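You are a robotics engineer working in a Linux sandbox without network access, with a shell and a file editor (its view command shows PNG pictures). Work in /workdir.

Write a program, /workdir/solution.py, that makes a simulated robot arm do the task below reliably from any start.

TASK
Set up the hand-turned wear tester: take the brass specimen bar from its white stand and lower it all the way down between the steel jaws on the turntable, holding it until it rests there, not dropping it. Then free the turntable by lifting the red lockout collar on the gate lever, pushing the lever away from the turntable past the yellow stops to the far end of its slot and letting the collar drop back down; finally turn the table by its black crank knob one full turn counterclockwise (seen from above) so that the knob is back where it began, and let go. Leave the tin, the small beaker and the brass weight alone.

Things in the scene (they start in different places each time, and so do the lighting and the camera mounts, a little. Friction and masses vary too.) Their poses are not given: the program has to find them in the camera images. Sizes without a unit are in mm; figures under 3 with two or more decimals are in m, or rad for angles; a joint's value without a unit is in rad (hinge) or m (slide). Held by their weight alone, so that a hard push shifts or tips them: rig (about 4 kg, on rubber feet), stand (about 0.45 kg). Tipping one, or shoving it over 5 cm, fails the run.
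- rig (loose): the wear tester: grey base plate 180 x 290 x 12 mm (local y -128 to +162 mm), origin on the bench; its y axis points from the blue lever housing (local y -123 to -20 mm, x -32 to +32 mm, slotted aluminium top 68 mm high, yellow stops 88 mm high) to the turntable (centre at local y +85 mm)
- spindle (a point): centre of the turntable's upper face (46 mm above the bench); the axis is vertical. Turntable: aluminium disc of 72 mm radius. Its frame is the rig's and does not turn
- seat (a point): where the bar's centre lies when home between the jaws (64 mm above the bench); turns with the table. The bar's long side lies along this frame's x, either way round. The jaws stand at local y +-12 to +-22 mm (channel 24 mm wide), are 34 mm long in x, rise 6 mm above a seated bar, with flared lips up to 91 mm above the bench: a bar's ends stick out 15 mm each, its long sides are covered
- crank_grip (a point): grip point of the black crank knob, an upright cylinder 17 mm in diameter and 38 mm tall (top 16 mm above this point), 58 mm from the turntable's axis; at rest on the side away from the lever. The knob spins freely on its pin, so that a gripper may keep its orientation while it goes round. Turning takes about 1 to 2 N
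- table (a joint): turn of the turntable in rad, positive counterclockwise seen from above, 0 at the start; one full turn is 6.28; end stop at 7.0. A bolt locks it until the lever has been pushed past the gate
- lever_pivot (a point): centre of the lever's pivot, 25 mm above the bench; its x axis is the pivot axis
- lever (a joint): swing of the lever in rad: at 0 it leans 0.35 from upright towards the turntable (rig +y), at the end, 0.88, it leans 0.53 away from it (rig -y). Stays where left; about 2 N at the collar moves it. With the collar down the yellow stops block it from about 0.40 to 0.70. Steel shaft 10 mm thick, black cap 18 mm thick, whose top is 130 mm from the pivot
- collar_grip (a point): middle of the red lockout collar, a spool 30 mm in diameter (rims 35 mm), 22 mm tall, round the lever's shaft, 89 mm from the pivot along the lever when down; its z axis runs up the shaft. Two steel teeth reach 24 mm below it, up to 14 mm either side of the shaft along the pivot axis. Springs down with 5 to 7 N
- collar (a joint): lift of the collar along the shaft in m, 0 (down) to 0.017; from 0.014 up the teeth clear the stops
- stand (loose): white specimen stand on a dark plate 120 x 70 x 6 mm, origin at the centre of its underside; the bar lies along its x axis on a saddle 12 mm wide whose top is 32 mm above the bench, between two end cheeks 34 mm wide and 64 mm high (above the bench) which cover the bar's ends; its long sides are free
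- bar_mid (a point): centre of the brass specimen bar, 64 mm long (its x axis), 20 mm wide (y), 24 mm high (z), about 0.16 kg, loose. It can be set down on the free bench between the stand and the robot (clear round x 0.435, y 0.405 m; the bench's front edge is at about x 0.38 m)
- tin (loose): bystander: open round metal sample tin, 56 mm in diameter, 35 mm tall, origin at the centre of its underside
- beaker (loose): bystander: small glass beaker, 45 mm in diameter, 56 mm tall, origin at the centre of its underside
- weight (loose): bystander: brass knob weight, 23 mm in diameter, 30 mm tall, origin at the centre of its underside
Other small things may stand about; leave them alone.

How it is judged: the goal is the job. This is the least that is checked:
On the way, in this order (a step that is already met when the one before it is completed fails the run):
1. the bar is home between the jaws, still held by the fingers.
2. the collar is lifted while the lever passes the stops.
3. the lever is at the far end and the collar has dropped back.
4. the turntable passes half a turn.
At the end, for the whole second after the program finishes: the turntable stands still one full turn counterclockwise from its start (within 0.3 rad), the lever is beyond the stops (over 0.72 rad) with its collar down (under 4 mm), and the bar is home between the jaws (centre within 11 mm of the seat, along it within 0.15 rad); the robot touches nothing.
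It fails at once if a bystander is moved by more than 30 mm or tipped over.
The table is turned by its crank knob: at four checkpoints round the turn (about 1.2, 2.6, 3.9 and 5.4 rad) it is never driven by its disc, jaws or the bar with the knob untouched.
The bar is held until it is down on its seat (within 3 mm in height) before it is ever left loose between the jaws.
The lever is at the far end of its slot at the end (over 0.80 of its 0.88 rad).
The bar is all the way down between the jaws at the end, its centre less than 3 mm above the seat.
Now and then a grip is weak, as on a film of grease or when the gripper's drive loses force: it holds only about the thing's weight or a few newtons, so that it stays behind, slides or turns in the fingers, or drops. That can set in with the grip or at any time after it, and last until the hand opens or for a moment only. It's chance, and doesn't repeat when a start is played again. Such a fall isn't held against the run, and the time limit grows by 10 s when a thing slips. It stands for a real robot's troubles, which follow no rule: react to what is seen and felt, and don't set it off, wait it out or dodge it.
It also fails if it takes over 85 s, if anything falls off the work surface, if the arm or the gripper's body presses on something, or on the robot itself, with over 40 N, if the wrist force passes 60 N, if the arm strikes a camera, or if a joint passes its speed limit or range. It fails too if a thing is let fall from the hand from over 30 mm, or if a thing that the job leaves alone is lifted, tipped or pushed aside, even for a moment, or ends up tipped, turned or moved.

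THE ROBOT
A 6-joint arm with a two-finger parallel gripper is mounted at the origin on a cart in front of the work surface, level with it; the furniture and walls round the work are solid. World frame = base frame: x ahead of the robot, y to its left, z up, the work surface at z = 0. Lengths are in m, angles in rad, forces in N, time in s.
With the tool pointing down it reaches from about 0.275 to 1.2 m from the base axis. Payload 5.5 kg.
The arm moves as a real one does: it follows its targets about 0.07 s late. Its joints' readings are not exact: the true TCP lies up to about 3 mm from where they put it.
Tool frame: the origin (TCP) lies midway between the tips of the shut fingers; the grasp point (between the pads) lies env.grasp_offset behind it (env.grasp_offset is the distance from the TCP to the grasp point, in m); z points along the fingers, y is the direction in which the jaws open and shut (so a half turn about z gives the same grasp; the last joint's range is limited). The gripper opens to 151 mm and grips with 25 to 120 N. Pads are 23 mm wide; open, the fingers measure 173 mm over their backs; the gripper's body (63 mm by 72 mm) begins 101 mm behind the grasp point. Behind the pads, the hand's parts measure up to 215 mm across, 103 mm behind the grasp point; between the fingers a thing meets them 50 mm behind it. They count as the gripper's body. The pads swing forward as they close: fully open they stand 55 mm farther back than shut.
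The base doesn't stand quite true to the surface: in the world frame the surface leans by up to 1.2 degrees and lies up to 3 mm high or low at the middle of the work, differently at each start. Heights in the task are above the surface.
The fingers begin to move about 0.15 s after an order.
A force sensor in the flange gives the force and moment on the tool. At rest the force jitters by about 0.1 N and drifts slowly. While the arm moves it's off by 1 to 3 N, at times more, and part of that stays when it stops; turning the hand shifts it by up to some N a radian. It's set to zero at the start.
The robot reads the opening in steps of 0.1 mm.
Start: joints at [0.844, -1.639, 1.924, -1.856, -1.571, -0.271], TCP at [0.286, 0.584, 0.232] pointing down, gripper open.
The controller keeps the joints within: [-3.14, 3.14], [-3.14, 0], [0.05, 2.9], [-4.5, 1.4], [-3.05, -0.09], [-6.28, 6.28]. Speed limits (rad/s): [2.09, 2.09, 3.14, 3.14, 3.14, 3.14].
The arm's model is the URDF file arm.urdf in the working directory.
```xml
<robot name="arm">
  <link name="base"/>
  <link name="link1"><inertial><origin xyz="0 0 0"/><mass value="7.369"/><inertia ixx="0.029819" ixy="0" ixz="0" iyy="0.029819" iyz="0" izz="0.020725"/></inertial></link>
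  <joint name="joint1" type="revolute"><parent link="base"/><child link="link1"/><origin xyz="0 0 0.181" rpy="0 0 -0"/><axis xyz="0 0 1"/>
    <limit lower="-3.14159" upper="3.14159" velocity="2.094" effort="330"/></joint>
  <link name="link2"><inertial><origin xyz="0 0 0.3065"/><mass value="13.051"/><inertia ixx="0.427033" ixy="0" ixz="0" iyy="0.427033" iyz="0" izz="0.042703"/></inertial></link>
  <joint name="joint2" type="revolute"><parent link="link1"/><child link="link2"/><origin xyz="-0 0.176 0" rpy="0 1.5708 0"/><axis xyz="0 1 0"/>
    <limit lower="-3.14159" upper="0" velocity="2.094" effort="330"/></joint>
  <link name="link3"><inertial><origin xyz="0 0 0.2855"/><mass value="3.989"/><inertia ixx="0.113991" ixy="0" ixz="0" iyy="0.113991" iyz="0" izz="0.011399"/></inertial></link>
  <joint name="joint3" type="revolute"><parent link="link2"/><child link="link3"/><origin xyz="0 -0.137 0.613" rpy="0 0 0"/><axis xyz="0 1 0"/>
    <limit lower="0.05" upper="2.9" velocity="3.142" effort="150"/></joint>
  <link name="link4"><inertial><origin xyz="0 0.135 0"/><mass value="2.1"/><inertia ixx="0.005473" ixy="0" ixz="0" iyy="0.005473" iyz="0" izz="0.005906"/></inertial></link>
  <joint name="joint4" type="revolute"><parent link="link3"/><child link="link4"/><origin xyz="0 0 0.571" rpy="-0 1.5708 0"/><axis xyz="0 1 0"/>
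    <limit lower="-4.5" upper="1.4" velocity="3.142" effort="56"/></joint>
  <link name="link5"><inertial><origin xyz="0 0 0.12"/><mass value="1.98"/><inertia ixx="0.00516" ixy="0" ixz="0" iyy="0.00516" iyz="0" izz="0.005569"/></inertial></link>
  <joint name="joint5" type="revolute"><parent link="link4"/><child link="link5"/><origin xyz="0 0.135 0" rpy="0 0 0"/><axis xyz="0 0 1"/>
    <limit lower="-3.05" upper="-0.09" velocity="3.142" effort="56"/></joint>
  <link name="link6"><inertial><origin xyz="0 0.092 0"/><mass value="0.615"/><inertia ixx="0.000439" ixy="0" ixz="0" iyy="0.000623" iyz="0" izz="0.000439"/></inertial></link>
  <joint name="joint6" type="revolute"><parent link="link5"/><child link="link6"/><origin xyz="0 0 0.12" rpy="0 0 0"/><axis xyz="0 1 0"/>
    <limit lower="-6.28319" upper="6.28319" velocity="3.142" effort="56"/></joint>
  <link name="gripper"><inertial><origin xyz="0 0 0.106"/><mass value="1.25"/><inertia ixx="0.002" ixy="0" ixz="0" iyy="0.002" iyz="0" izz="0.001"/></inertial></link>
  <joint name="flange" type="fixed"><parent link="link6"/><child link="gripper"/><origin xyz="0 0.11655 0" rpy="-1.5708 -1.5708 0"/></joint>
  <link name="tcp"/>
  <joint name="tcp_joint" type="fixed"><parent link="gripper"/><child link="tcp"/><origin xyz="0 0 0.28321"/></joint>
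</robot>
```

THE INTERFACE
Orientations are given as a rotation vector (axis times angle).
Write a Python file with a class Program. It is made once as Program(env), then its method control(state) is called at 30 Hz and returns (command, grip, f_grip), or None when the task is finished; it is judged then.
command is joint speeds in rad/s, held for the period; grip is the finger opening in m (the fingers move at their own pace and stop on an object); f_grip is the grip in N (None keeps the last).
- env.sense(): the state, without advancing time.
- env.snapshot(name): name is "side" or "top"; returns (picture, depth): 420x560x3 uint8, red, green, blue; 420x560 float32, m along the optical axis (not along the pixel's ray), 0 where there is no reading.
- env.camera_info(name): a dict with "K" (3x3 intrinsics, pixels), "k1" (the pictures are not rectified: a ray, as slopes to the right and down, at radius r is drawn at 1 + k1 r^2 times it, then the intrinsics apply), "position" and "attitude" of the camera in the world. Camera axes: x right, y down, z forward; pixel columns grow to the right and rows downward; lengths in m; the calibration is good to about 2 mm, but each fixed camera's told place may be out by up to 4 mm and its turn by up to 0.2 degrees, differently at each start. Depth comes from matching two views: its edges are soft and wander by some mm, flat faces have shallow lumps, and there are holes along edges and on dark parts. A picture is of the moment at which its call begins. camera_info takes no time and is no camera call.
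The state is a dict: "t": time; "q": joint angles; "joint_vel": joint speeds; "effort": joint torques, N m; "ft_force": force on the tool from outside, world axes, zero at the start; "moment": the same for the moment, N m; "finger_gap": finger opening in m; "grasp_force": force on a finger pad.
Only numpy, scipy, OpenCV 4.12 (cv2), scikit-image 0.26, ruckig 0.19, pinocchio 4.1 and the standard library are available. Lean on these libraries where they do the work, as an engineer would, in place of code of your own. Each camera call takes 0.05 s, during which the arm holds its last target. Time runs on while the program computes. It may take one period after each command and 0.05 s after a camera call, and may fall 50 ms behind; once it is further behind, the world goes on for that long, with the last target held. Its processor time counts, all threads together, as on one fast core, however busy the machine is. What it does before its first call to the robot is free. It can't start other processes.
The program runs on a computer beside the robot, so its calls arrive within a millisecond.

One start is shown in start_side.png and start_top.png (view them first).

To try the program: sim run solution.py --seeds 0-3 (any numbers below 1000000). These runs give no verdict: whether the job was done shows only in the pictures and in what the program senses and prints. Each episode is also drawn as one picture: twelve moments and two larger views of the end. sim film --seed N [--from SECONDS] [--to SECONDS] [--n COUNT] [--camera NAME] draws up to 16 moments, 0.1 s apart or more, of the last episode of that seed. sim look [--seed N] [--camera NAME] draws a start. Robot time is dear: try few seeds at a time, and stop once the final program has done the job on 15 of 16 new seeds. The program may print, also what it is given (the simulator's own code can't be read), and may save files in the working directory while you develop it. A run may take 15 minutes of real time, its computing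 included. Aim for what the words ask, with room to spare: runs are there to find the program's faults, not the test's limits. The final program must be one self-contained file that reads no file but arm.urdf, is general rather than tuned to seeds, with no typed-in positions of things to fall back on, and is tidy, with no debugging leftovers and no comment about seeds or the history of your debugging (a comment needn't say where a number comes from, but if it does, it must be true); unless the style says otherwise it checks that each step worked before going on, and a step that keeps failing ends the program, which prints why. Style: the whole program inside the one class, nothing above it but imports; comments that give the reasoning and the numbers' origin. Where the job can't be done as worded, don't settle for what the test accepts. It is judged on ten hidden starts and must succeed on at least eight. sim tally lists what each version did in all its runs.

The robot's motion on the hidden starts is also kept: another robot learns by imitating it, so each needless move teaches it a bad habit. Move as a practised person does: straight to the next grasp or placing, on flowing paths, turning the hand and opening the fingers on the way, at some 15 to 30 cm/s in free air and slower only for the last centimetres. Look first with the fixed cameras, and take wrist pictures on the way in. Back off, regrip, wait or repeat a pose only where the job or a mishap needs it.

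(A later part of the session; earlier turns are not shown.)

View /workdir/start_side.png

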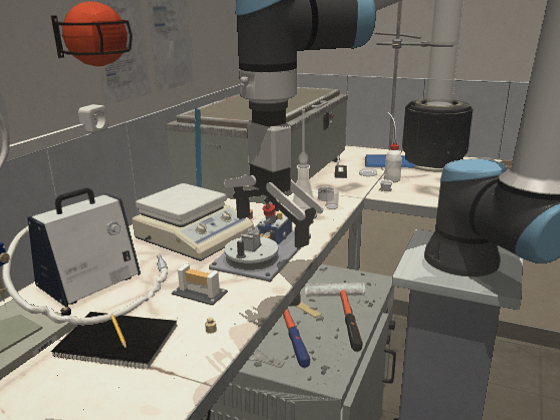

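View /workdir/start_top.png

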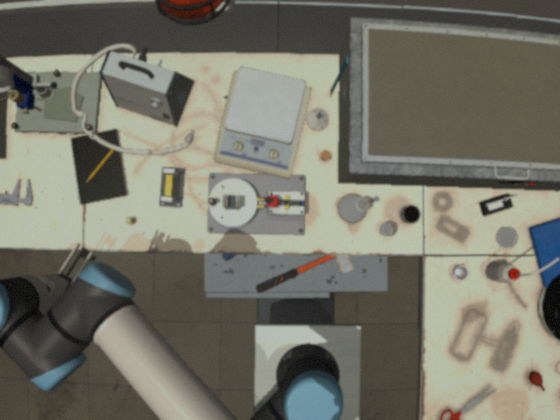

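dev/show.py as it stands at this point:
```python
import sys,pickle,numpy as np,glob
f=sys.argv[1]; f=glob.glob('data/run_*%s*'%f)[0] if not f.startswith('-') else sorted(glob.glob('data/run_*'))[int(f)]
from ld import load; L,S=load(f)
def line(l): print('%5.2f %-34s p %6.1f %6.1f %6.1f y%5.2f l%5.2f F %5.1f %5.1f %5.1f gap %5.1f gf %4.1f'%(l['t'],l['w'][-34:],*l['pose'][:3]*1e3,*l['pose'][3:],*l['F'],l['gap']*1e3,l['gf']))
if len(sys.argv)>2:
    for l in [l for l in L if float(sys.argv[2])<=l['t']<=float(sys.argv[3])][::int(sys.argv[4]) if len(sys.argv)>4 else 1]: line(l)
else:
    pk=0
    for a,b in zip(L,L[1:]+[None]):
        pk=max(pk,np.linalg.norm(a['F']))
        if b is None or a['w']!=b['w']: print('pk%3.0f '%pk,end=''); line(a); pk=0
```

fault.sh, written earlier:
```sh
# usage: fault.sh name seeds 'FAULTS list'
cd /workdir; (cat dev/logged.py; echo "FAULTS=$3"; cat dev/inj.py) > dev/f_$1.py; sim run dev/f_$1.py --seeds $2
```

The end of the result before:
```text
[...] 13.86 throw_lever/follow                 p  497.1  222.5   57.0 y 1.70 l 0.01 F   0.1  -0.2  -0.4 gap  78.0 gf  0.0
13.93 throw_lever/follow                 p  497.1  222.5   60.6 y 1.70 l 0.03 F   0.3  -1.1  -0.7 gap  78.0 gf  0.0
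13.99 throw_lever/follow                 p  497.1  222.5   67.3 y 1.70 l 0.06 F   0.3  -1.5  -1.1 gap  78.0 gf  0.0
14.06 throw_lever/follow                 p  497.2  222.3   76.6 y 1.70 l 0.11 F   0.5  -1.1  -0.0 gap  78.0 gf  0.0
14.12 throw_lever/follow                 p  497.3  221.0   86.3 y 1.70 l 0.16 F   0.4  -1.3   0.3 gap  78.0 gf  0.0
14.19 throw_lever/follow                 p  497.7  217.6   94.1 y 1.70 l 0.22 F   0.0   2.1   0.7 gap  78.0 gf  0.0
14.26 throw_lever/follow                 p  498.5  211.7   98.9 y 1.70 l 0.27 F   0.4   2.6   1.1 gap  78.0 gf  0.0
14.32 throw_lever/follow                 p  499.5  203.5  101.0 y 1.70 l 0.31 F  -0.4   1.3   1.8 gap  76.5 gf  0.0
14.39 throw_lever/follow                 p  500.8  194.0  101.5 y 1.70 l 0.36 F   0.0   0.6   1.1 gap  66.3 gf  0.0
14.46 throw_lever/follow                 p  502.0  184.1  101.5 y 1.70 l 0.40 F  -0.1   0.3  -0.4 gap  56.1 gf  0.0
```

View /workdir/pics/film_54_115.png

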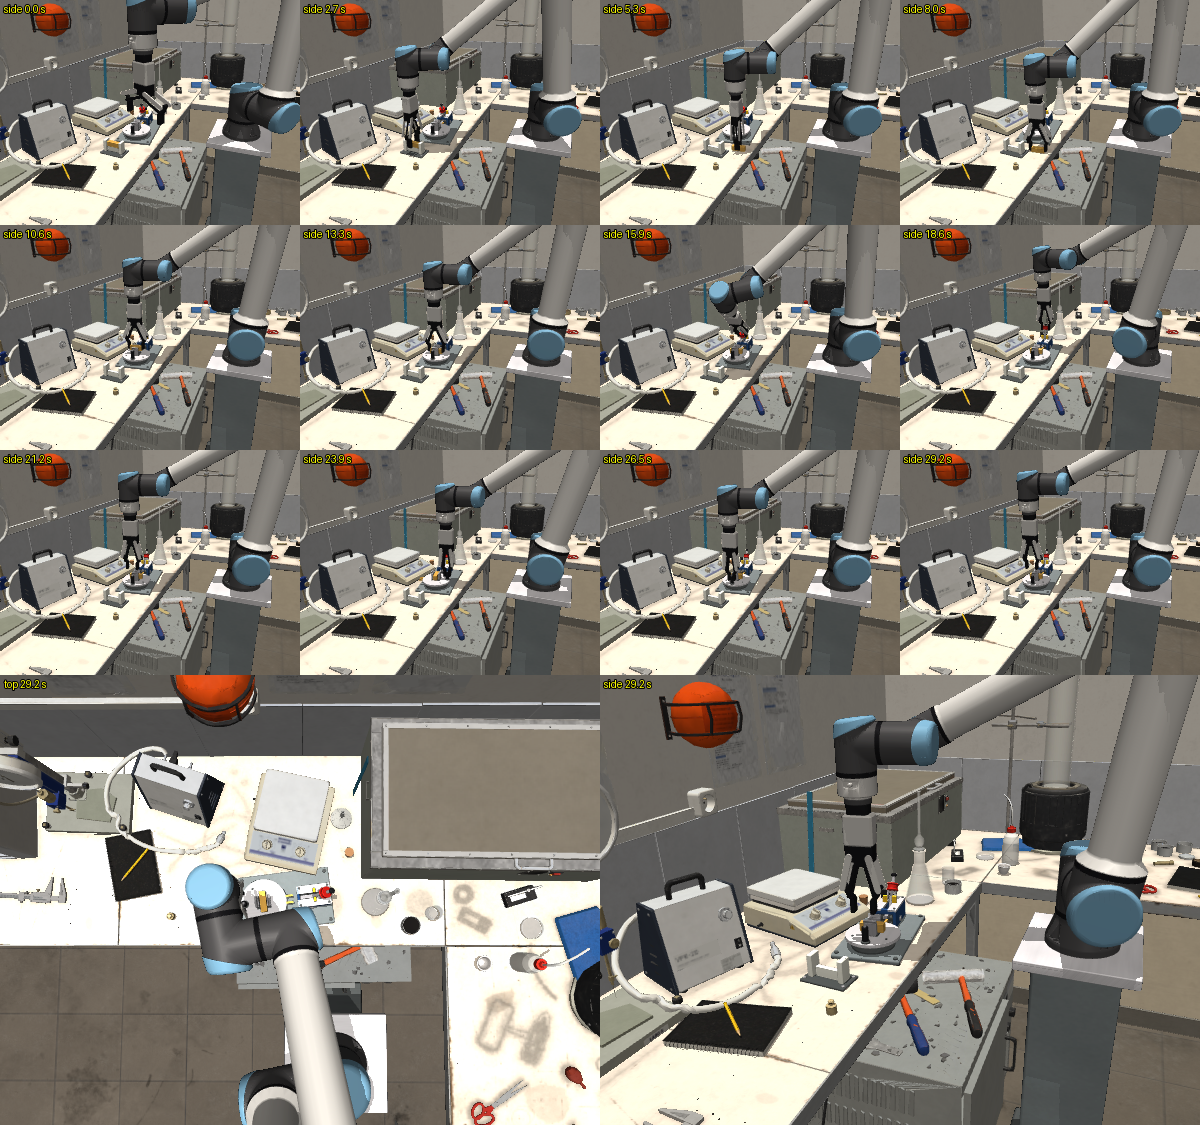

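```bash
cd /workdir && cat dev/inj.py; tail -5 dev/f_a.py | head -0; grep -h "^FAULTS" dev/f_*.py; python3 dev/show.py 255960 | head -12;  python3 dev/show.py 890915 | head -20
```

```text

class Program(Program):
    """Dev only: opens the fingers or fakes a weak reading once, when a condition is met."""
    done=(); left=0; mode=None
    def control(s,st):
        if s.left>0 and s.mode=='weak': st=dict(st,grasp_force=5.); s.left-=1
        if s.left>-6 and s.mode=='grease':
            st=dict(st,grasp_force=40.,finger_gap=min(st['finger_gap'],s.g-.005)) if s.held else st
            if s.left<=0: s.left-=1
        return super().control(st)
    def inject(s,st,r):
        w=s.where()
        for i,(cond,mode,n) in enumerate(FAULTS):
            if i not in s.done and cond(s,w):
                s.done+=(i,); s.left=n; s.mode=mode; s.g=st['finger_gap']+.005; print('INJECT',i,mode,round(st['t'],2),s.pose.round(3)); break
        if s.left>0 and s.mode in('open','grease') and s.held:
            s.left-=1; return r[0],s.g,r[2]
        if s.mode=='grease' and not s.held: s.left=-9
        return r
FAULTS=[(lambda s,w:'press_home/carry' in w and s.pose[2]<.08 and s.pose[1]<.26 and s.velocity[2]<0,'open',8),(lambda s,w:'swing' in w and abs(s.pose[4])<.66,'grease',3),(lambda s,w:w=='turn_table/follow' and s.table>2.5,'grease',14)]
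FAULTS=[(lambda s,w:'press_home/carry' in w and s.pose[2]>.1 and s.pose[1]<.32,'open',8),(lambda s,w:'swing' in w and abs(s.pose[4])<.3,'grease',14)]
FAULTS=[(lambda s,w:'set_down/carry' in w and s.pose[0]<.53,'open',8),(lambda s,w:'press_home/carry' in w and s.pose[2]<.112 and s.pose[1]<.26 and s.velocity[2]<0,'open',8)]
pk  2  2.62 ad_bar/bring_to_bench/reach/follow p  541.8  398.5   39.4 y 0.24 l 0.00 F  -0.3   0.2  -0.8 gap  50.0 gf  0.0
pk  7  3.37 load_bar/bring_to_bench/close      p  539.5  401.2   42.8 y 0.24 l 0.00 F  -0.8   0.4   3.3 gap  18.4 gf 25.1
pk  1  5.83 ing_to_bench/set_down/carry/follow p  422.7  362.7   10.2 y-0.37 l 0.00 F  -0.0  -0.6   0.9 gap  18.4 gf 25.0
pk 12  5.90 o_bench/set_down/carry/follow/halt p  422.7  362.7   10.7 y-0.37 l 0.00 F  -1.8  -1.0  11.6 gap  18.4 gf 26.3
pk  3  6.13 ar/bring_to_bench/set_down/release p  422.7  362.7   10.7 y-0.37 l 0.00 F   0.1  -0.5   2.8 gap  24.8 gf  0.0
pk  2  7.40 load_bar/turn_round_bar/follow     p  422.7  362.7    2.7 y 1.20 l 0.00 F   0.4  -0.7   0.3 gap  90.0 gf  0.0
pk 10  8.03 load_bar/close                     p  422.7  362.7    2.7 y 1.20 l 0.00 F  -1.0  -0.4   5.2 gap  62.6 gf 42.1
pk  8 11.48 load_bar/press_home/carry/follow   p  521.8  224.4   54.3 y 1.50 l 0.00 F  -3.1   0.6   7.1 gap  62.6 gf 43.8
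pk 13 11.55 d_bar/press_home/carry/follow/halt p  521.8  224.4   54.9 y 1.50 l 0.00 F  -3.5   0.6  12.1 gap  62.6 gf 44.3
pk  5 11.78 load_bar/press_home/release        p  521.8  224.4   54.9 y 1.50 l 0.00 F  -1.1   0.4   2.1 gap  68.9 gf  0.0
pk  3 13.35 throw_lever/follow                 p  512.2   90.7  102.4 y 1.50 l 0.67 F  -0.2   0.4   0.1 gap  55.0 gf  0.0
pk 15 14.05 throw_lever/close                  p  513.2   90.7  102.4 y 1.50 l 0.67 F  -4.9   4.6  11.7 gap  31.7 gf 38.9
pk  2  2.64 ad_bar/bring_to_bench/reach/follow p  553.0  419.5   39.4 y 0.01 l 0.00 F   0.2  -0.2  -0.1 gap  50.0 gf  0.0
pk  7  3.39 load_bar/bring_to_bench/close      p  550.7  418.5   43.0 y 0.01 l 0.00 F  -0.4   0.5   2.6 gap  18.4 gf 25.1
pk  1  5.86 ing_to_bench/set_down/carry/follow p  422.7  389.0   10.6 y 0.17 l 0.00 F  -0.2  -0.6   0.2 gap  18.4 gf 24.9
pk 12  5.92 o_bench/set_down/carry/follow/halt p  422.7  389.0   11.2 y 0.17 l 0.00 F  -3.0  -2.0  10.9 gap  18.4 gf 26.3
pk  2  6.16 ar/bring_to_bench/set_down/release p  422.7  389.0   11.2 y 0.17 l 0.00 F  -0.5  -0.9   1.7 gap  24.8 gf  0.0
pk  2  7.42 load_bar/turn_round_bar/follow     p  422.7  389.0    2.9 y 1.74 l 0.00 F   0.7  -0.3  -0.4 gap  90.0 gf  0.0
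pk 10  8.06 load_bar/close                     p  422.3  389.0    2.9 y 1.74 l 0.00 F   1.1   0.5   3.4 gap  62.6 gf 42.3
pk  4  8.24 load_bar/press_home/carry/follow   p  422.5  388.3    4.9 y 1.74 l 0.00 F   0.5   0.4   0.0 gap  62.6 gf 42.0
pk  3  8.28 _bar/press_home/carry/follow/brake p  422.5  388.3    4.9 y 1.74 l 0.00 F  -0.4   0.6  -2.4 gap  63.4 gf 17.2
pk  7  8.51 load_bar/press_home/carry/follow   p  422.3  388.9    3.0 y 1.74 l 0.00 F  -0.6  -0.3   3.8 gap  62.5 gf 44.3
pk 19  8.57 d_bar/press_home/carry/follow/halt p  422.3  388.8    3.4 y 1.74 l 0.00 F  -3.8  -1.7  18.8 gap  62.5 gf 45.4
pk 11  8.81 release                            p  422.3  388.8    3.4 y 1.74 l 0.00 F  -0.3  -0.1   0.0 gap  68.9 gf  0.0
pk  0  9.01 load_bar/reach/follow              p  422.7  389.0    2.9 y 1.74 l 0.00 F   0.1   0.2   0.2 gap  84.7 gf  0.0
pk 10  9.64 load_bar/close                     p  422.3  389.0    2.9 y 1.74 l 0.00 F   1.1  -0.0   3.2 gap  62.6 gf 42.2
pk  8 13.06 load_bar/press_home/carry/follow   p  466.0  233.9   54.4 y 1.74 l 0.00 F  -3.0  -0.0   7.1 gap  62.6 gf 43.9
pk 13 13.12 d_bar/press_home/carry/follow/halt p  466.0  233.9   55.0 y 1.74 l 0.00 F  -3.5   0.2  12.9 gap  62.6 gf 44.3
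pk  5 13.36 load_bar/press_home/release        p  466.0  233.9   55.0 y 1.74 l 0.00 F  -0.7   0.5   1.5 gap  68.9 gf  0.0
pk  3 14.89 throw_lever/follow                 p  487.5  110.1  100.9 y 1.74 l 0.78 F   0.5  -0.1  -0.9 gap  55.0 gf  0.0
pk 20 15.59 throw_lever/close                  p  489.4  110.4  100.9 y 1.74 l 0.78 F  -8.7   6.1  15.4 gap  31.7 gf 38.5
pk 18 16.79 throw_lever/lift_collar/follow     p  488.3  116.8  118.7 y 1.74 l 0.78 F   5.0  -2.7  -7.0 gap  31.4 gf 40.9
```

```bash
cd /workdir && sh dev/fault.sh a 12 "[(lambda s,w:'press_home/carry' in w and s.pose[2]<.1 and s.pose[1]<.26 and s.velocity[2]<0,'open',30),(lambda s,w:w=='turn_table/follow' and s.table>2.2,'grease',28)]"
```

```text
seed 12: ran (26.15 s, 0.17 s of it while the program computed)
  peaks (forces smoothed over 0.04 s; joint_speed as a share of its limit): {'wrist_N': 33.61, 'joint_speed': 0.63}
  printed:
    644531
    INJECT 0 open 9.57 [0.497 0.236 0.099 1.437 0.   ]
    INJECT 1 grease 21.12 [0.449 0.204 0.066 1.437 0.   ]
    Done in 24.8 s.
    shift [-2.9 -3.6  2.8] lever 0.874 spindle [0.5   0.24  0.046] 1.44
seed 12 drawn, picture: /workdir/pics/film_56_12.png
1 run
```

```bash
cd /workdir && python3 dev/show.py 644531; python3 dev/show.py 644531 9.5 11.8 2;  python3 dev/show.py 644531 21 24 2
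```

View /workdir/pics/film_56_12.png

```text
pk  3  2.63 ad_bar/bring_to_bench/reach/follow p  548.2  410.4   39.4 y-0.23 l 0.00 F  -0.2   0.0  -0.2 gap  50.0 gf  0.0
pk  7  3.38 load_bar/bring_to_bench/close      p  545.2  409.2   42.1 y-0.23 l 0.00 F   0.1  -0.1   2.5 gap  18.5 gf 25.1
pk  1  5.85 ing_to_bench/set_down/carry/follow p  422.1  373.8    9.6 y-0.13 l 0.00 F  -0.2  -0.6   0.8 gap  18.4 gf 24.9
pk 11  5.92 o_bench/set_down/carry/follow/halt p  422.1  373.8   10.2 y-0.13 l 0.00 F  -2.0  -0.7  11.3 gap  18.5 gf 26.2
pk  3  6.15 ar/bring_to_bench/set_down/release p  422.1  373.8   10.2 y-0.13 l 0.00 F  -0.2  -0.4   3.0 gap  24.8 gf  0.0
pk  2  7.42 load_bar/turn_round_bar/follow     p  422.1  373.8    2.0 y 1.44 l 0.00 F  -0.3  -0.7   0.1 gap  90.0 gf  0.0
pk  9  8.05 load_bar/close                     p  422.0  373.8    2.0 y 1.44 l 0.00 F  -0.9  -0.1   5.6 gap  62.7 gf 42.1
pk 12 10.73 load_bar/press_home/carry/follow   p  496.7  236.5   67.1 y 1.44 l 0.00 F  -5.5   1.7  10.8 gap  66.2 gf  4.7
pk 46 10.80 d_bar/press_home/carry/follow/halt p  496.7  236.5   68.4 y 1.44 l 0.00 F -14.6   1.3  43.1 gap  59.8 gf 36.2
pk 32 11.03 load_bar/press_home/release        p  496.7  236.5   68.4 y 1.44 l 0.00 F  -0.7   0.7   2.1 gap  66.0 gf  0.0
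pk  6 12.60 throw_lever/follow                 p  479.0  105.1  101.5 y 1.44 l 0.69 F   1.9   0.0  -4.2 gap  55.0 gf  0.0
pk 14 13.30 throw_lever/close                  p  480.0  105.0  101.5 y 1.44 l 0.69 F  -3.6   5.3  10.8 gap  31.7 gf 39.0
pk 12 14.47 throw_lever/lift_collar/follow     p  480.6  109.7  119.6 y 1.44 l 0.69 F   4.2  -2.1  -7.1 gap  31.5 gf 40.8
pk 14 14.53 hrow_lever/lift_collar/follow/halt p  480.6  109.6  119.2 y 1.44 l 0.69 F   5.6  -4.1 -12.7 gap  31.4 gf 41.4
pk 15 16.47 throw_lever/swing_lever/follow     p  471.9   40.6  103.0 y 1.44 l-0.10 F   1.4  11.1  -2.9 gap  31.4 gf 42.3
pk 14 16.53 hrow_lever/swing_lever/follow/halt p  472.0   41.2  103.4 y 1.44 l-0.09 F  -0.1  13.9   0.8 gap  31.4 gf 42.6
pk 17 16.77 throw_lever/release                p  472.0   41.2  103.4 y 1.44 l-0.09 F   0.6   0.7   1.0 gap  37.8 gf  0.0
pk  4 18.92 turn_table/reach/follow            p  504.4  293.9   66.3 y 1.44 l 0.00 F  -0.1  -0.6   0.0 gap  40.0 gf  0.0
pk  6 19.55 turn_table/close                   p  504.4  293.9   66.3 y 1.44 l 0.00 F  -1.4  -0.9   3.9 gap  14.9 gf 29.5
pk 15 23.65 turn_table/follow                  p  504.4  294.5   66.3 y 1.44 l 0.00 F   1.7   3.8   1.2 gap  14.8 gf 30.1
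pk  8 23.88 turn_table/release                 p  504.4  294.5   66.3 y 1.44 l 0.00 F   0.2   0.6  -0.6 gap  21.2 gf  0.0
pk  2 24.72 turn_table/follow                  p  504.4  294.5  126.3 y 1.44 l 0.00 F  -0.4  -0.5   1.3 gap  40.0 gf  0.0
 9.50 load_bar/press_home/carry/follow   p  496.7  236.5  103.4 y 1.44 l 0.00 F   0.0   0.0   0.0 gap  62.6 gf 43.3
 9.57 load_bar/press_home/carry/follow   p  496.7  236.5   98.6 y 1.44 l 0.00 F   0.0   1.0  -0.2 gap  62.6 gf 43.3
 9.63 load_bar/press_home/carry/follow   p  496.7  236.5   95.2 y 1.44 l 0.00 F  -0.0   0.8   0.1 gap  62.6 gf 43.3
 9.70 load_bar/press_home/carry/follow   p  496.7  236.5   92.8 y 1.44 l 0.00 F  -0.2   1.0  -0.9 gap  62.6 gf 43.3
 9.77 load_bar/press_home/carry/follow   p  496.7  236.5   90.9 y 1.44 l 0.00 F  -0.7   1.0   1.7 gap  67.2 gf  0.0
 9.83 load_bar/press_home/carry/follow   p  496.7  236.5   89.3 y 1.44 l 0.00 F  -0.4   1.5   2.0 gap  67.6 gf  0.0
 9.90 load_bar/press_home/carry/follow   p  496.7  236.5   87.6 y 1.44 l 0.00 F  -0.7   0.8   2.1 gap  67.6 gf  0.0
 9.97 load_bar/press_home/carry/follow   p  496.7  236.5   85.9 y 1.44 l 0.00 F  -0.5   1.6   2.2 gap  67.6 gf  0.0
10.03 load_bar/press_home/carry/follow   p  496.7  236.5   84.3 y 1.44 l 0.00 F  -0.3   1.1   2.0 gap  67.6 gf  0.0
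10.10 load_bar/press_home/carry/follow   p  496.7  236.5   82.6 y 1.44 l 0.00 F  -0.4   1.4   1.4 gap  67.6 gf  0.0
10.17 load_bar/press_home/carry/follow   p  496.7  236.5   80.9 y 1.44 l 0.00 F  -0.1   1.1   1.5 gap  67.6 gf  0.0
10.23 load_bar/press_home/carry/follow   p  496.7  236.5   79.3 y 1.44 l 0.00 F  -0.1   1.3   1.5 gap  67.6 gf  0.0
10.30 load_bar/press_home/carry/follow   p  496.7  236.5   77.6 y 1.44 l 0.00 F   0.1   1.4   1.5 gap  67.6 gf  0.0
10.37 load_bar/press_home/carry/follow   p  496.7  236.5   75.9 y 1.44 l 0.00 F  -0.3   1.1   2.0 gap  67.6 gf  0.0
10.43 load_bar/press_home/carry/follow   p  496.7  236.5   74.3 y 1.44 l 0.00 F  -0.3   1.3   2.2 gap  67.6 gf  0.0
10.50 load_bar/press_home/carry/follow   p  496.7  236.5   72.6 y 1.44 l 0.00 F  -0.5   1.2   2.0 gap  67.6 gf  0.0
10.57 load_bar/press_home/carry/follow   p  496.7  236.5   70.9 y 1.44 l 0.00 F  -0.1   1.3   2.2 gap  67.6 gf  0.0
10.63 load_bar/press_home/carry/follow   p  496.7  236.5   69.3 y 1.44 l 0.00 F  -0.6   1.2   2.0 gap  67.6 gf  0.0
10.70 load_bar/press_home/carry/follow   p  496.7  236.5   67.7 y 1.44 l 0.00 F  -2.0   1.5   6.4 gap  67.7 gf  2.0
10.77 d_bar/press_home/carry/follow/halt p  496.7  236.5   68.4 y 1.44 l 0.00 F -13.2   2.3  24.1 gap  61.5 gf 12.6
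10.83 load_bar/press_home/release        p  496.7  236.5   68.4 y 1.44 l 0.00 F -10.9   1.2  30.6 gap  59.7 gf 31.2
10.90 load_bar/press_home/release        p  496.7  236.5   68.4 y 1.44 l 0.00 F  -8.2   1.0  22.4 gap  59.6 gf 27.6
10.97 load_bar/press_home/release        p  496.7  236.5   68.4 y 1.44 l 0.00 F  -7.7   1.0  22.2 gap  59.6 gf 27.5
11.03 load_bar/press_home/release        p  496.7  236.5   68.4 y 1.44 l 0.00 F  -0.7   0.7   2.1 gap  66.0 gf  0.0
11.10 throw_lever/follow                 p  496.7  236.5   68.5 y 1.44 l 0.00 F   2.3  -0.2  -3.7 gap  76.4 gf  0.2
11.17 throw_lever/follow                 p  496.7  236.5   69.6 y 1.44 l 0.01 F   2.2  -0.7  -4.8 gap  78.0 gf  0.0
11.23 throw_lever/follow                 p  496.7  236.5   72.6 y 1.44 l 0.03 F   2.3  -1.3  -4.9 gap  78.0 gf  0.0
11.30 throw_lever/follow                 p  496.7  236.4   78.0 y 1.44 l 0.06 F   1.9  -1.2  -5.6 gap  78.0 gf  0.0
11.37 throw_lever/follow                 p  496.6  235.8   85.2 y 1.44 l 0.11 F   1.7  -1.1  -6.0 gap  78.0 gf  0.0
11.43 throw_lever/follow                 p  496.4  233.7   92.3 y 1.44 l 0.16 F   2.4  -0.7  -4.0 gap  78.0 gf  0.0
11.50 throw_lever/follow                 p  495.8  229.2   97.5 y 1.44 l 0.21 F   2.5   0.2  -3.9 gap  78.0 gf  0.0
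11.57 throw_lever/follow                 p  494.8  222.2  100.4 y 1.44 l 0.25 F   2.7   1.3  -3.0 gap  78.0 gf  0.0
11.63 throw_lever/follow                 p  493.6  213.3  101.4 y 1.44 l 0.29 F   2.6   1.2  -3.1 gap  78.0 gf  0.0
11.70 throw_lever/follow                 p  492.3  203.6  101.5 y 1.44 l 0.33 F   1.9   0.9  -3.5 gap  76.5 gf  0.0
11.77 throw_lever/follow                 p  491.0  193.7  101.5 y 1.44 l 0.36 F   2.0  -0.4  -4.1 gap  66.3 gf  0.0
21.02 turn_table/follow                  p  443.8  212.6   66.3 y 1.44 l 0.00 F  -2.8   2.2   1.8 gap  14.8 gf 29.9
21.08 turn_table/follow                  p  447.0  206.5   66.3 y 1.44 l 0.00 F  -2.6   1.1   2.0 gap  14.8 gf 29.9
21.15 turn_table/follow                  p  451.0  200.8   66.3 y 1.44 l 0.00 F  -3.1   1.3   1.6 gap  14.8 gf 40.0
21.22 turn_table/follow                  p  455.6  195.6   66.3 y 1.44 l 0.00 F  -2.5   1.0   1.8 gap  14.8 gf 40.0
21.28 turn_table/follow                  p  460.8  191.0   66.3 y 1.44 l 0.00 F   0.1   1.5  -8.1 gap  14.8 gf 40.0
21.35 turn_table/follow                  p  466.5  187.0   66.3 y 1.44 l 0.00 F  -3.4   0.5   1.2 gap  14.8 gf 40.0
21.42 turn_table/follow                  p  472.6  183.8   66.3 y 1.44 l 0.00 F  -2.6   0.7   0.5 gap  14.8 gf 40.0
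21.48 turn_table/follow                  p  479.1  181.3   66.3 y 1.44 l 0.00 F  -2.4  -0.2  -0.1 gap  14.8 gf 40.0
21.55 turn_table/follow                  p  485.8  179.6   66.3 y 1.44 l 0.00 F  -2.8  -0.6  -0.9 gap  14.8 gf 40.0
21.62 turn_table/follow                  p  492.7  178.7   66.3 y 1.44 l 0.00 F  -2.5  -1.5  -0.3 gap  14.8 gf 40.0
21.68 turn_table/follow                  p  499.7  178.7   66.3 y 1.44 l 0.00 F  -2.7  -1.5   0.1 gap  14.8 gf 40.0
21.75 turn_table/follow                  p  506.6  179.5   66.3 y 1.44 l 0.00 F  -2.8  -0.6  -0.6 gap  14.8 gf 40.0
21.82 turn_table/follow                  p  513.3  181.1   66.3 y 1.44 l 0.00 F  -2.3  -0.8   0.7 gap  14.8 gf 40.0
21.88 turn_table/follow                  p  519.8  183.5   66.3 y 1.44 l 0.00 F  -1.6  -0.2  -0.1 gap  14.8 gf 40.0
21.95 turn_table/follow                  p  526.0  186.7   66.3 y 1.44 l 0.00 F  -1.4  -0.1   1.5 gap  14.8 gf 40.0
22.02 turn_table/follow                  p  531.8  190.6   66.3 y 1.44 l 0.00 F  -2.1  -0.3   0.9 gap  14.8 gf 40.0
22.08 turn_table/follow                  p  537.0  195.1   66.3 y 1.44 l 0.00 F  -2.0  -0.2   0.7 gap  14.8 gf 40.0
22.15 turn_table/follow                  p  541.7  200.3   66.3 y 1.44 l 0.00 F  -2.4  -0.5   1.5 gap  14.8 gf 40.0
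22.22 turn_table/follow                  p  545.6  206.0   66.3 y 1.44 l 0.00 F  -9.3   1.1   7.9 gap  14.8 gf 40.0
22.28 turn_table/follow                  p  547.5  209.5   66.3 y 1.44 l 0.00 F  -6.6   2.8   7.4 gap  14.9 gf 29.3
22.35 turn_table/follow                  p  550.2  215.4   66.3 y 1.44 l 0.00 F  -5.9   0.7   8.3 gap  14.9 gf 29.3
22.42 turn_table/follow                  p  552.1  221.5   66.3 y 1.44 l 0.00 F  -3.9  -0.8   7.0 gap  14.9 gf 29.3
22.48 turn_table/follow                  p  553.5  228.3   66.3 y 1.44 l 0.00 F  -2.2  -2.3   5.4 gap  14.9 gf 29.4
22.55 turn_table/follow                  p  554.1  235.2   66.3 y 1.44 l 0.00 F  -0.8  -2.4   4.4 gap  14.9 gf 29.4
22.62 turn_table/follow                  p  553.8  242.2   66.3 y 1.44 l 0.00 F  -0.1  -2.3   3.5 gap  14.9 gf 29.5
22.68 turn_table/follow                  p  552.8  249.0   66.3 y 1.44 l 0.00 F   1.7  -1.3   2.8 gap  14.9 gf 29.5
22.75 turn_table/follow                  p  550.9  255.7   66.3 y 1.44 l 0.00 F   2.8  -1.9   1.5 gap  14.8 gf 29.6
22.82 turn_table/follow                  p  548.2  262.1   66.3 y 1.44 l 0.00 F   4.7  -0.9   0.6 gap  14.8 gf 29.6
22.88 turn_table/follow                  p  544.9  268.2   66.3 y 1.44 l 0.00 F   5.6   0.0   0.6 gap  14.8 gf 29.7
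22.95 turn_table/follow                  p  540.8  273.8   66.3 y 1.44 l 0.00 F   6.0   1.0  -0.7 gap  14.8 gf 29.7
23.02 turn_table/follow                  p  536.1  278.8   66.3 y 1.44 l 0.00 F   6.2   1.7  -0.2 gap  14.8 gf 29.7
23.08 turn_table/follow                  p  530.9  283.3   66.3 y 1.44 l 0.00 F   5.5   2.1  -0.6 gap  14.8 gf 29.7
23.15 turn_table/follow                  p  525.2  287.1   66.3 y 1.44 l 0.00 F   5.4   3.9  -0.8 gap  14.8 gf 29.7
23.22 turn_table/follow                  p  519.4  290.0   66.3 y 1.44 l 0.00 F   4.2   5.0  -0.6 gap  14.8 gf 29.8
23.28 turn_table/follow                  p  514.1  292.0   66.3 y 1.44 l 0.00 F   4.6   5.3   0.2 gap  14.8 gf 29.8
23.35 turn_table/follow                  p  509.9  293.3   66.3 y 1.44 l 0.00 F   3.1   5.1   1.2 gap  14.8 gf 29.9
23.42 turn_table/follow                  p  506.9  294.0   66.3 y 1.44 l 0.00 F   2.0   5.1   0.8 gap  14.8 gf 30.0
23.48 turn_table/follow                  p  505.3  294.3   66.3 y 1.44 l 0.00 F   1.7   4.4   1.1 gap  14.8 gf 30.0
23.55 turn_table/follow                  p  504.6  294.4   66.3 y 1.44 l 0.00 F   1.6   4.3   1.4 gap  14.8 gf 30.1
23.62 turn_table/follow                  p  504.4  294.5   66.3 y 1.44 l 0.00 F   1.5   3.9   1.7 gap  14.8 gf 30.1
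23.68 turn_table/release                 p  504.4  294.5   66.3 y 1.44 l 0.00 F   1.5   3.8   1.4 gap  14.8 gf 30.1
23.75 turn_table/release                 p  504.4  294.5   66.3 y 1.44 l 0.00 F   1.5   3.7   1.7 gap  14.8 gf 30.1
23.82 turn_table/release                 p  504.4  294.5   66.3 y 1.44 l 0.00 F   1.5   3.6   1.9 gap  14.8 gf 30.1
23.88 turn_table/release                 p  504.4  294.5   66.3 y 1.44 l 0.00 F   0.2   0.6  -0.6 gap  21.2 gf  0.0
23.95 turn_table/follow                  p  504.4  294.5   66.5 y 1.44 l 0.00 F  -0.1  -0.1  -0.1 gap  31.8 gf  0.0
```

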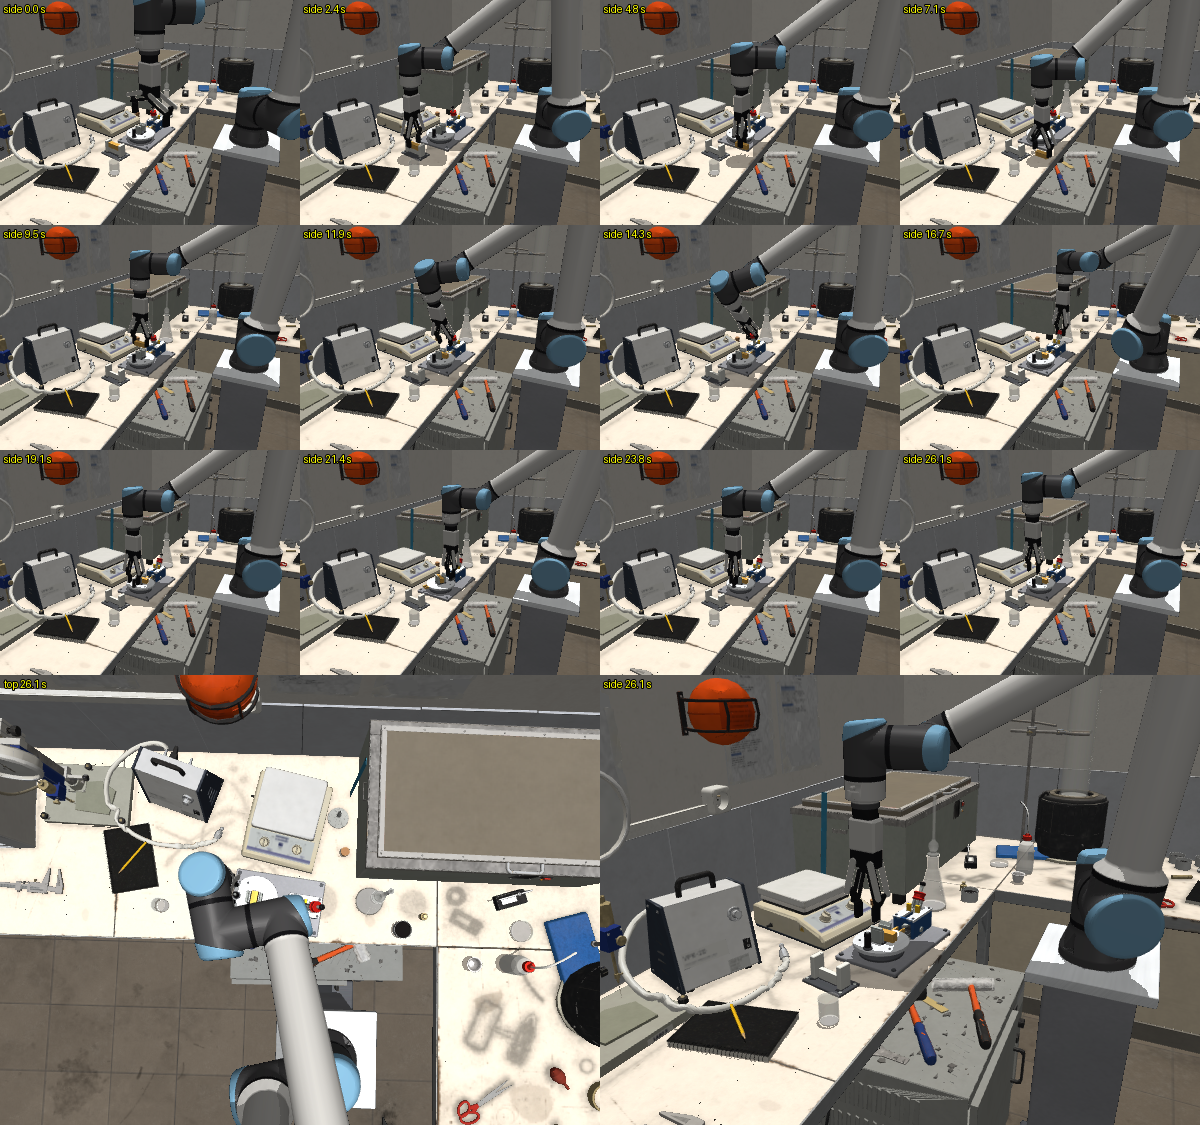

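```bash
cd /workdir && sh dev/fault.sh b 13 "[(lambda s,w:'press_home/carry' in w and s.pose[2]<.092 and s.pose[1]<.26 and s.velocity[2]<0,'open',8),(lambda s,w:w=='turn_table/follow' and s.table>0.9,'grease',16)]"; python3 dev/show.py -1
```

```text
seed 13: ran (42.53 s, 0.17 s of it while the program computed)
  peaks (forces smoothed over 0.04 s; joint_speed as a share of its limit): {'wrist_N': 20.02, 'joint_speed': 0.63}
  printed:
    018025
    INJECT 0 open 9.64 [0.524 0.234 0.091 1.46  0.   ]
    10.2 s, loading the bar: it slipped out of the fingers.
    INJECT 1 grease 25.44 [0.48  0.271 0.065 1.46  0.   ]
    26.3 s, turning the table: the grip went weak.
    27.8 s, turning the table: the fingers closed to 8 mm.
    Done in 41.1 s.
    shift [-4.6 -0.1  1.2] lever 0.88 spindle [0.529 0.235 0.046] 1.46
seed 13 drawn, picture: /workdir/pics/film_57_13.png
1 run
pk  2  2.58 ad_bar/bring_to_bench/reach/follow p  536.7  429.4   39.4 y-0.28 l 0.00 F  -0.2   0.7   0.4 gap  50.0 gf  0.0
pk  6  3.33 load_bar/bring_to_bench/close      p  532.3  429.6   40.6 y-0.28 l 0.00 F   0.4  -0.3   2.2 gap  18.5 gf 25.0
pk  2  5.76 ing_to_bench/set_down/carry/follow p  430.6  375.2    8.0 y-0.11 l 0.00 F   0.4   0.3   0.1 gap  18.5 gf 24.9
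pk 12  5.83 o_bench/set_down/carry/follow/halt p  430.6  375.2    8.5 y-0.11 l 0.00 F  -1.7  -0.1  10.4 gap  18.5 gf 26.2
pk  2  6.06 ar/bring_to_bench/set_down/release p  430.6  375.2    8.5 y-0.11 l 0.00 F  -0.1   0.5   1.7 gap  24.8 gf  0.0
pk  2  7.33 load_bar/turn_round_bar/follow     p  430.6  375.2    0.5 y 1.46 l 0.00 F   1.0  -0.2  -0.3 gap  90.0 gf  0.0
pk  8  7.96 load_bar/close                     p  430.6  375.2    0.5 y 1.46 l 0.00 F  -0.5   0.0   5.5 gap  62.7 gf 42.1
pk  6 10.11 load_bar/press_home/carry/follow   p  524.1  234.4   79.2 y 1.46 l 0.00 F  -0.5   0.3   1.1 gap  62.2 gf  0.0
pk  1 10.14 _bar/press_home/carry/follow/brake p  524.1  234.4   79.2 y 1.46 l 0.00 F  -0.3   0.1   0.7 gap  59.1 gf  0.0
pk  2 10.38 release                            p  524.1  234.4   79.2 y 1.46 l 0.00 F  -0.7   0.8   1.0 gap  65.1 gf  0.0
pk  4 11.74 look_for_bar/follow                p  512.7   90.4  190.0 y 1.46 l 0.00 F  -0.4  -0.7  -0.3 gap  84.8 gf  0.0
pk  3 14.96 load_bar/reach/follow              p  524.1  234.4   52.5 y 1.46 l 0.00 F   0.0   0.1   0.2 gap 100.0 gf  0.0
pk  8 15.59 load_bar/close                     p  524.1  234.4   52.5 y 1.46 l 0.00 F  -0.9  -0.1   5.0 gap  62.7 gf 41.8
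pk  5 15.62 load_bar/press_home/carry/follow   p  524.1  234.4   52.5 y 1.46 l 0.00 F  -1.0  -0.1   5.1 gap  62.7 gf 41.8
pk  5 15.69 d_bar/press_home/carry/follow/halt p  524.1  234.4   52.5 y 1.46 l 0.00 F  -0.6  -0.2   4.9 gap  62.7 gf 41.8
pk  5 15.93 load_bar/press_home/release        p  524.1  234.4   52.5 y 1.46 l 0.00 F  -0.2   0.0  -0.5 gap  69.0 gf  0.0
pk  3 17.49 throw_lever/follow                 p  508.9   97.1  100.7 y 1.46 l 0.61 F   0.5  -0.8   0.3 gap  55.0 gf  0.0
pk 22 18.19 throw_lever/close                  p  511.8   96.8  100.7 y 1.46 l 0.61 F  -8.1   5.7  17.7 gap  31.7 gf 38.3
pk 19 19.43 throw_lever/lift_collar/follow     p  512.1  100.2  119.5 y 1.46 l 0.61 F   3.4  -0.3  -9.0 gap  31.5 gf 40.8
pk 15 19.49 hrow_lever/lift_collar/follow/halt p  512.1  100.1  119.1 y 1.46 l 0.61 F   5.1  -1.7 -14.0 gap  31.4 gf 41.4
pk 15 21.49 throw_lever/swing_lever/follow     p  505.8   35.9  101.6 y 1.46 l-0.12 F   3.4   9.3  -5.0 gap  31.4 gf 42.2
pk 13 21.56 hrow_lever/swing_lever/follow/halt p  505.9   36.5  102.0 y 1.46 l-0.11 F   1.5  12.6  -0.7 gap  31.4 gf 42.6
pk 18 21.79 throw_lever/release                p  505.9   36.5  102.0 y 1.46 l-0.11 F   0.3   1.2  -0.1 gap  37.8 gf  0.0
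pk  3 23.98 turn_table/reach/follow            p  530.6  292.1   64.8 y 1.46 l 0.00 F  -1.1  -0.4  -0.7 gap  40.0 gf  0.0
pk  5 24.61 turn_table/close                   p  530.6  292.1   64.8 y 1.46 l 0.00 F  -1.3  -0.4   3.7 gap  14.9 gf 29.5
pk 12 26.14 turn_table/follow                  p  475.0  204.0   64.8 y 1.46 l 0.00 F  -0.6   0.5  -0.9 gap  14.8 gf 40.0
pk  2 26.24 turn_table/follow/brake            p  476.8  201.0   64.8 y 1.46 l 0.00 F   1.2  -0.9  -0.7 gap  10.9 gf  0.0
pk  2 26.48 release                            p  476.8  201.0   64.8 y 1.46 l 0.00 F   0.1   0.4   0.2 gap  17.3 gf  0.0
pk  1 26.94 turn_table/reach/follow            p  473.1  206.9   64.8 y 1.46 l 0.00 F   0.3   0.2  -0.5 gap  40.0 gf  0.0
pk  1 27.81 turn_table/close                   p  473.1  206.9   64.8 y 1.46 l 0.00 F  -0.0  -0.3   0.1 gap   8.0 gf  0.0
pk  1 28.04 release                            p  473.1  206.9   64.8 y 1.46 l 0.00 F  -0.3  -0.2   0.4 gap  14.3 gf  0.0
pk  3 29.64 look_for_knob/follow               p  512.7   90.4  190.0 y 1.46 l 0.00 F   0.3  -0.7  -0.4 gap  40.0 gf  0.0
pk  3 32.83 turn_table/reach/follow            p  467.9  248.4   64.8 y 1.46 l 0.00 F   0.0   0.4   0.8 gap  40.0 gf  0.0
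pk 15 33.46 turn_table/close                   p  469.3  248.2   64.8 y 1.46 l 0.00 F  -8.0   1.4  12.5 gap  14.9 gf 29.1
pk 18 40.02 turn_table/follow                  p  531.0  286.3   64.8 y 1.46 l 0.00 F   1.9   6.5   4.5 gap  14.7 gf 31.0
pk  9 40.26 turn_table/release                 p  531.0  286.3   64.8 y 1.46 l 0.00 F   0.2   0.3  -0.6 gap  21.1 gf  0.0
pk  2 41.09 turn_table/follow                  p  531.0  286.3  124.8 y 1.46 l 0.00 F  -0.1   0.5  -0.2 gap  40.0 gf  0.0
```

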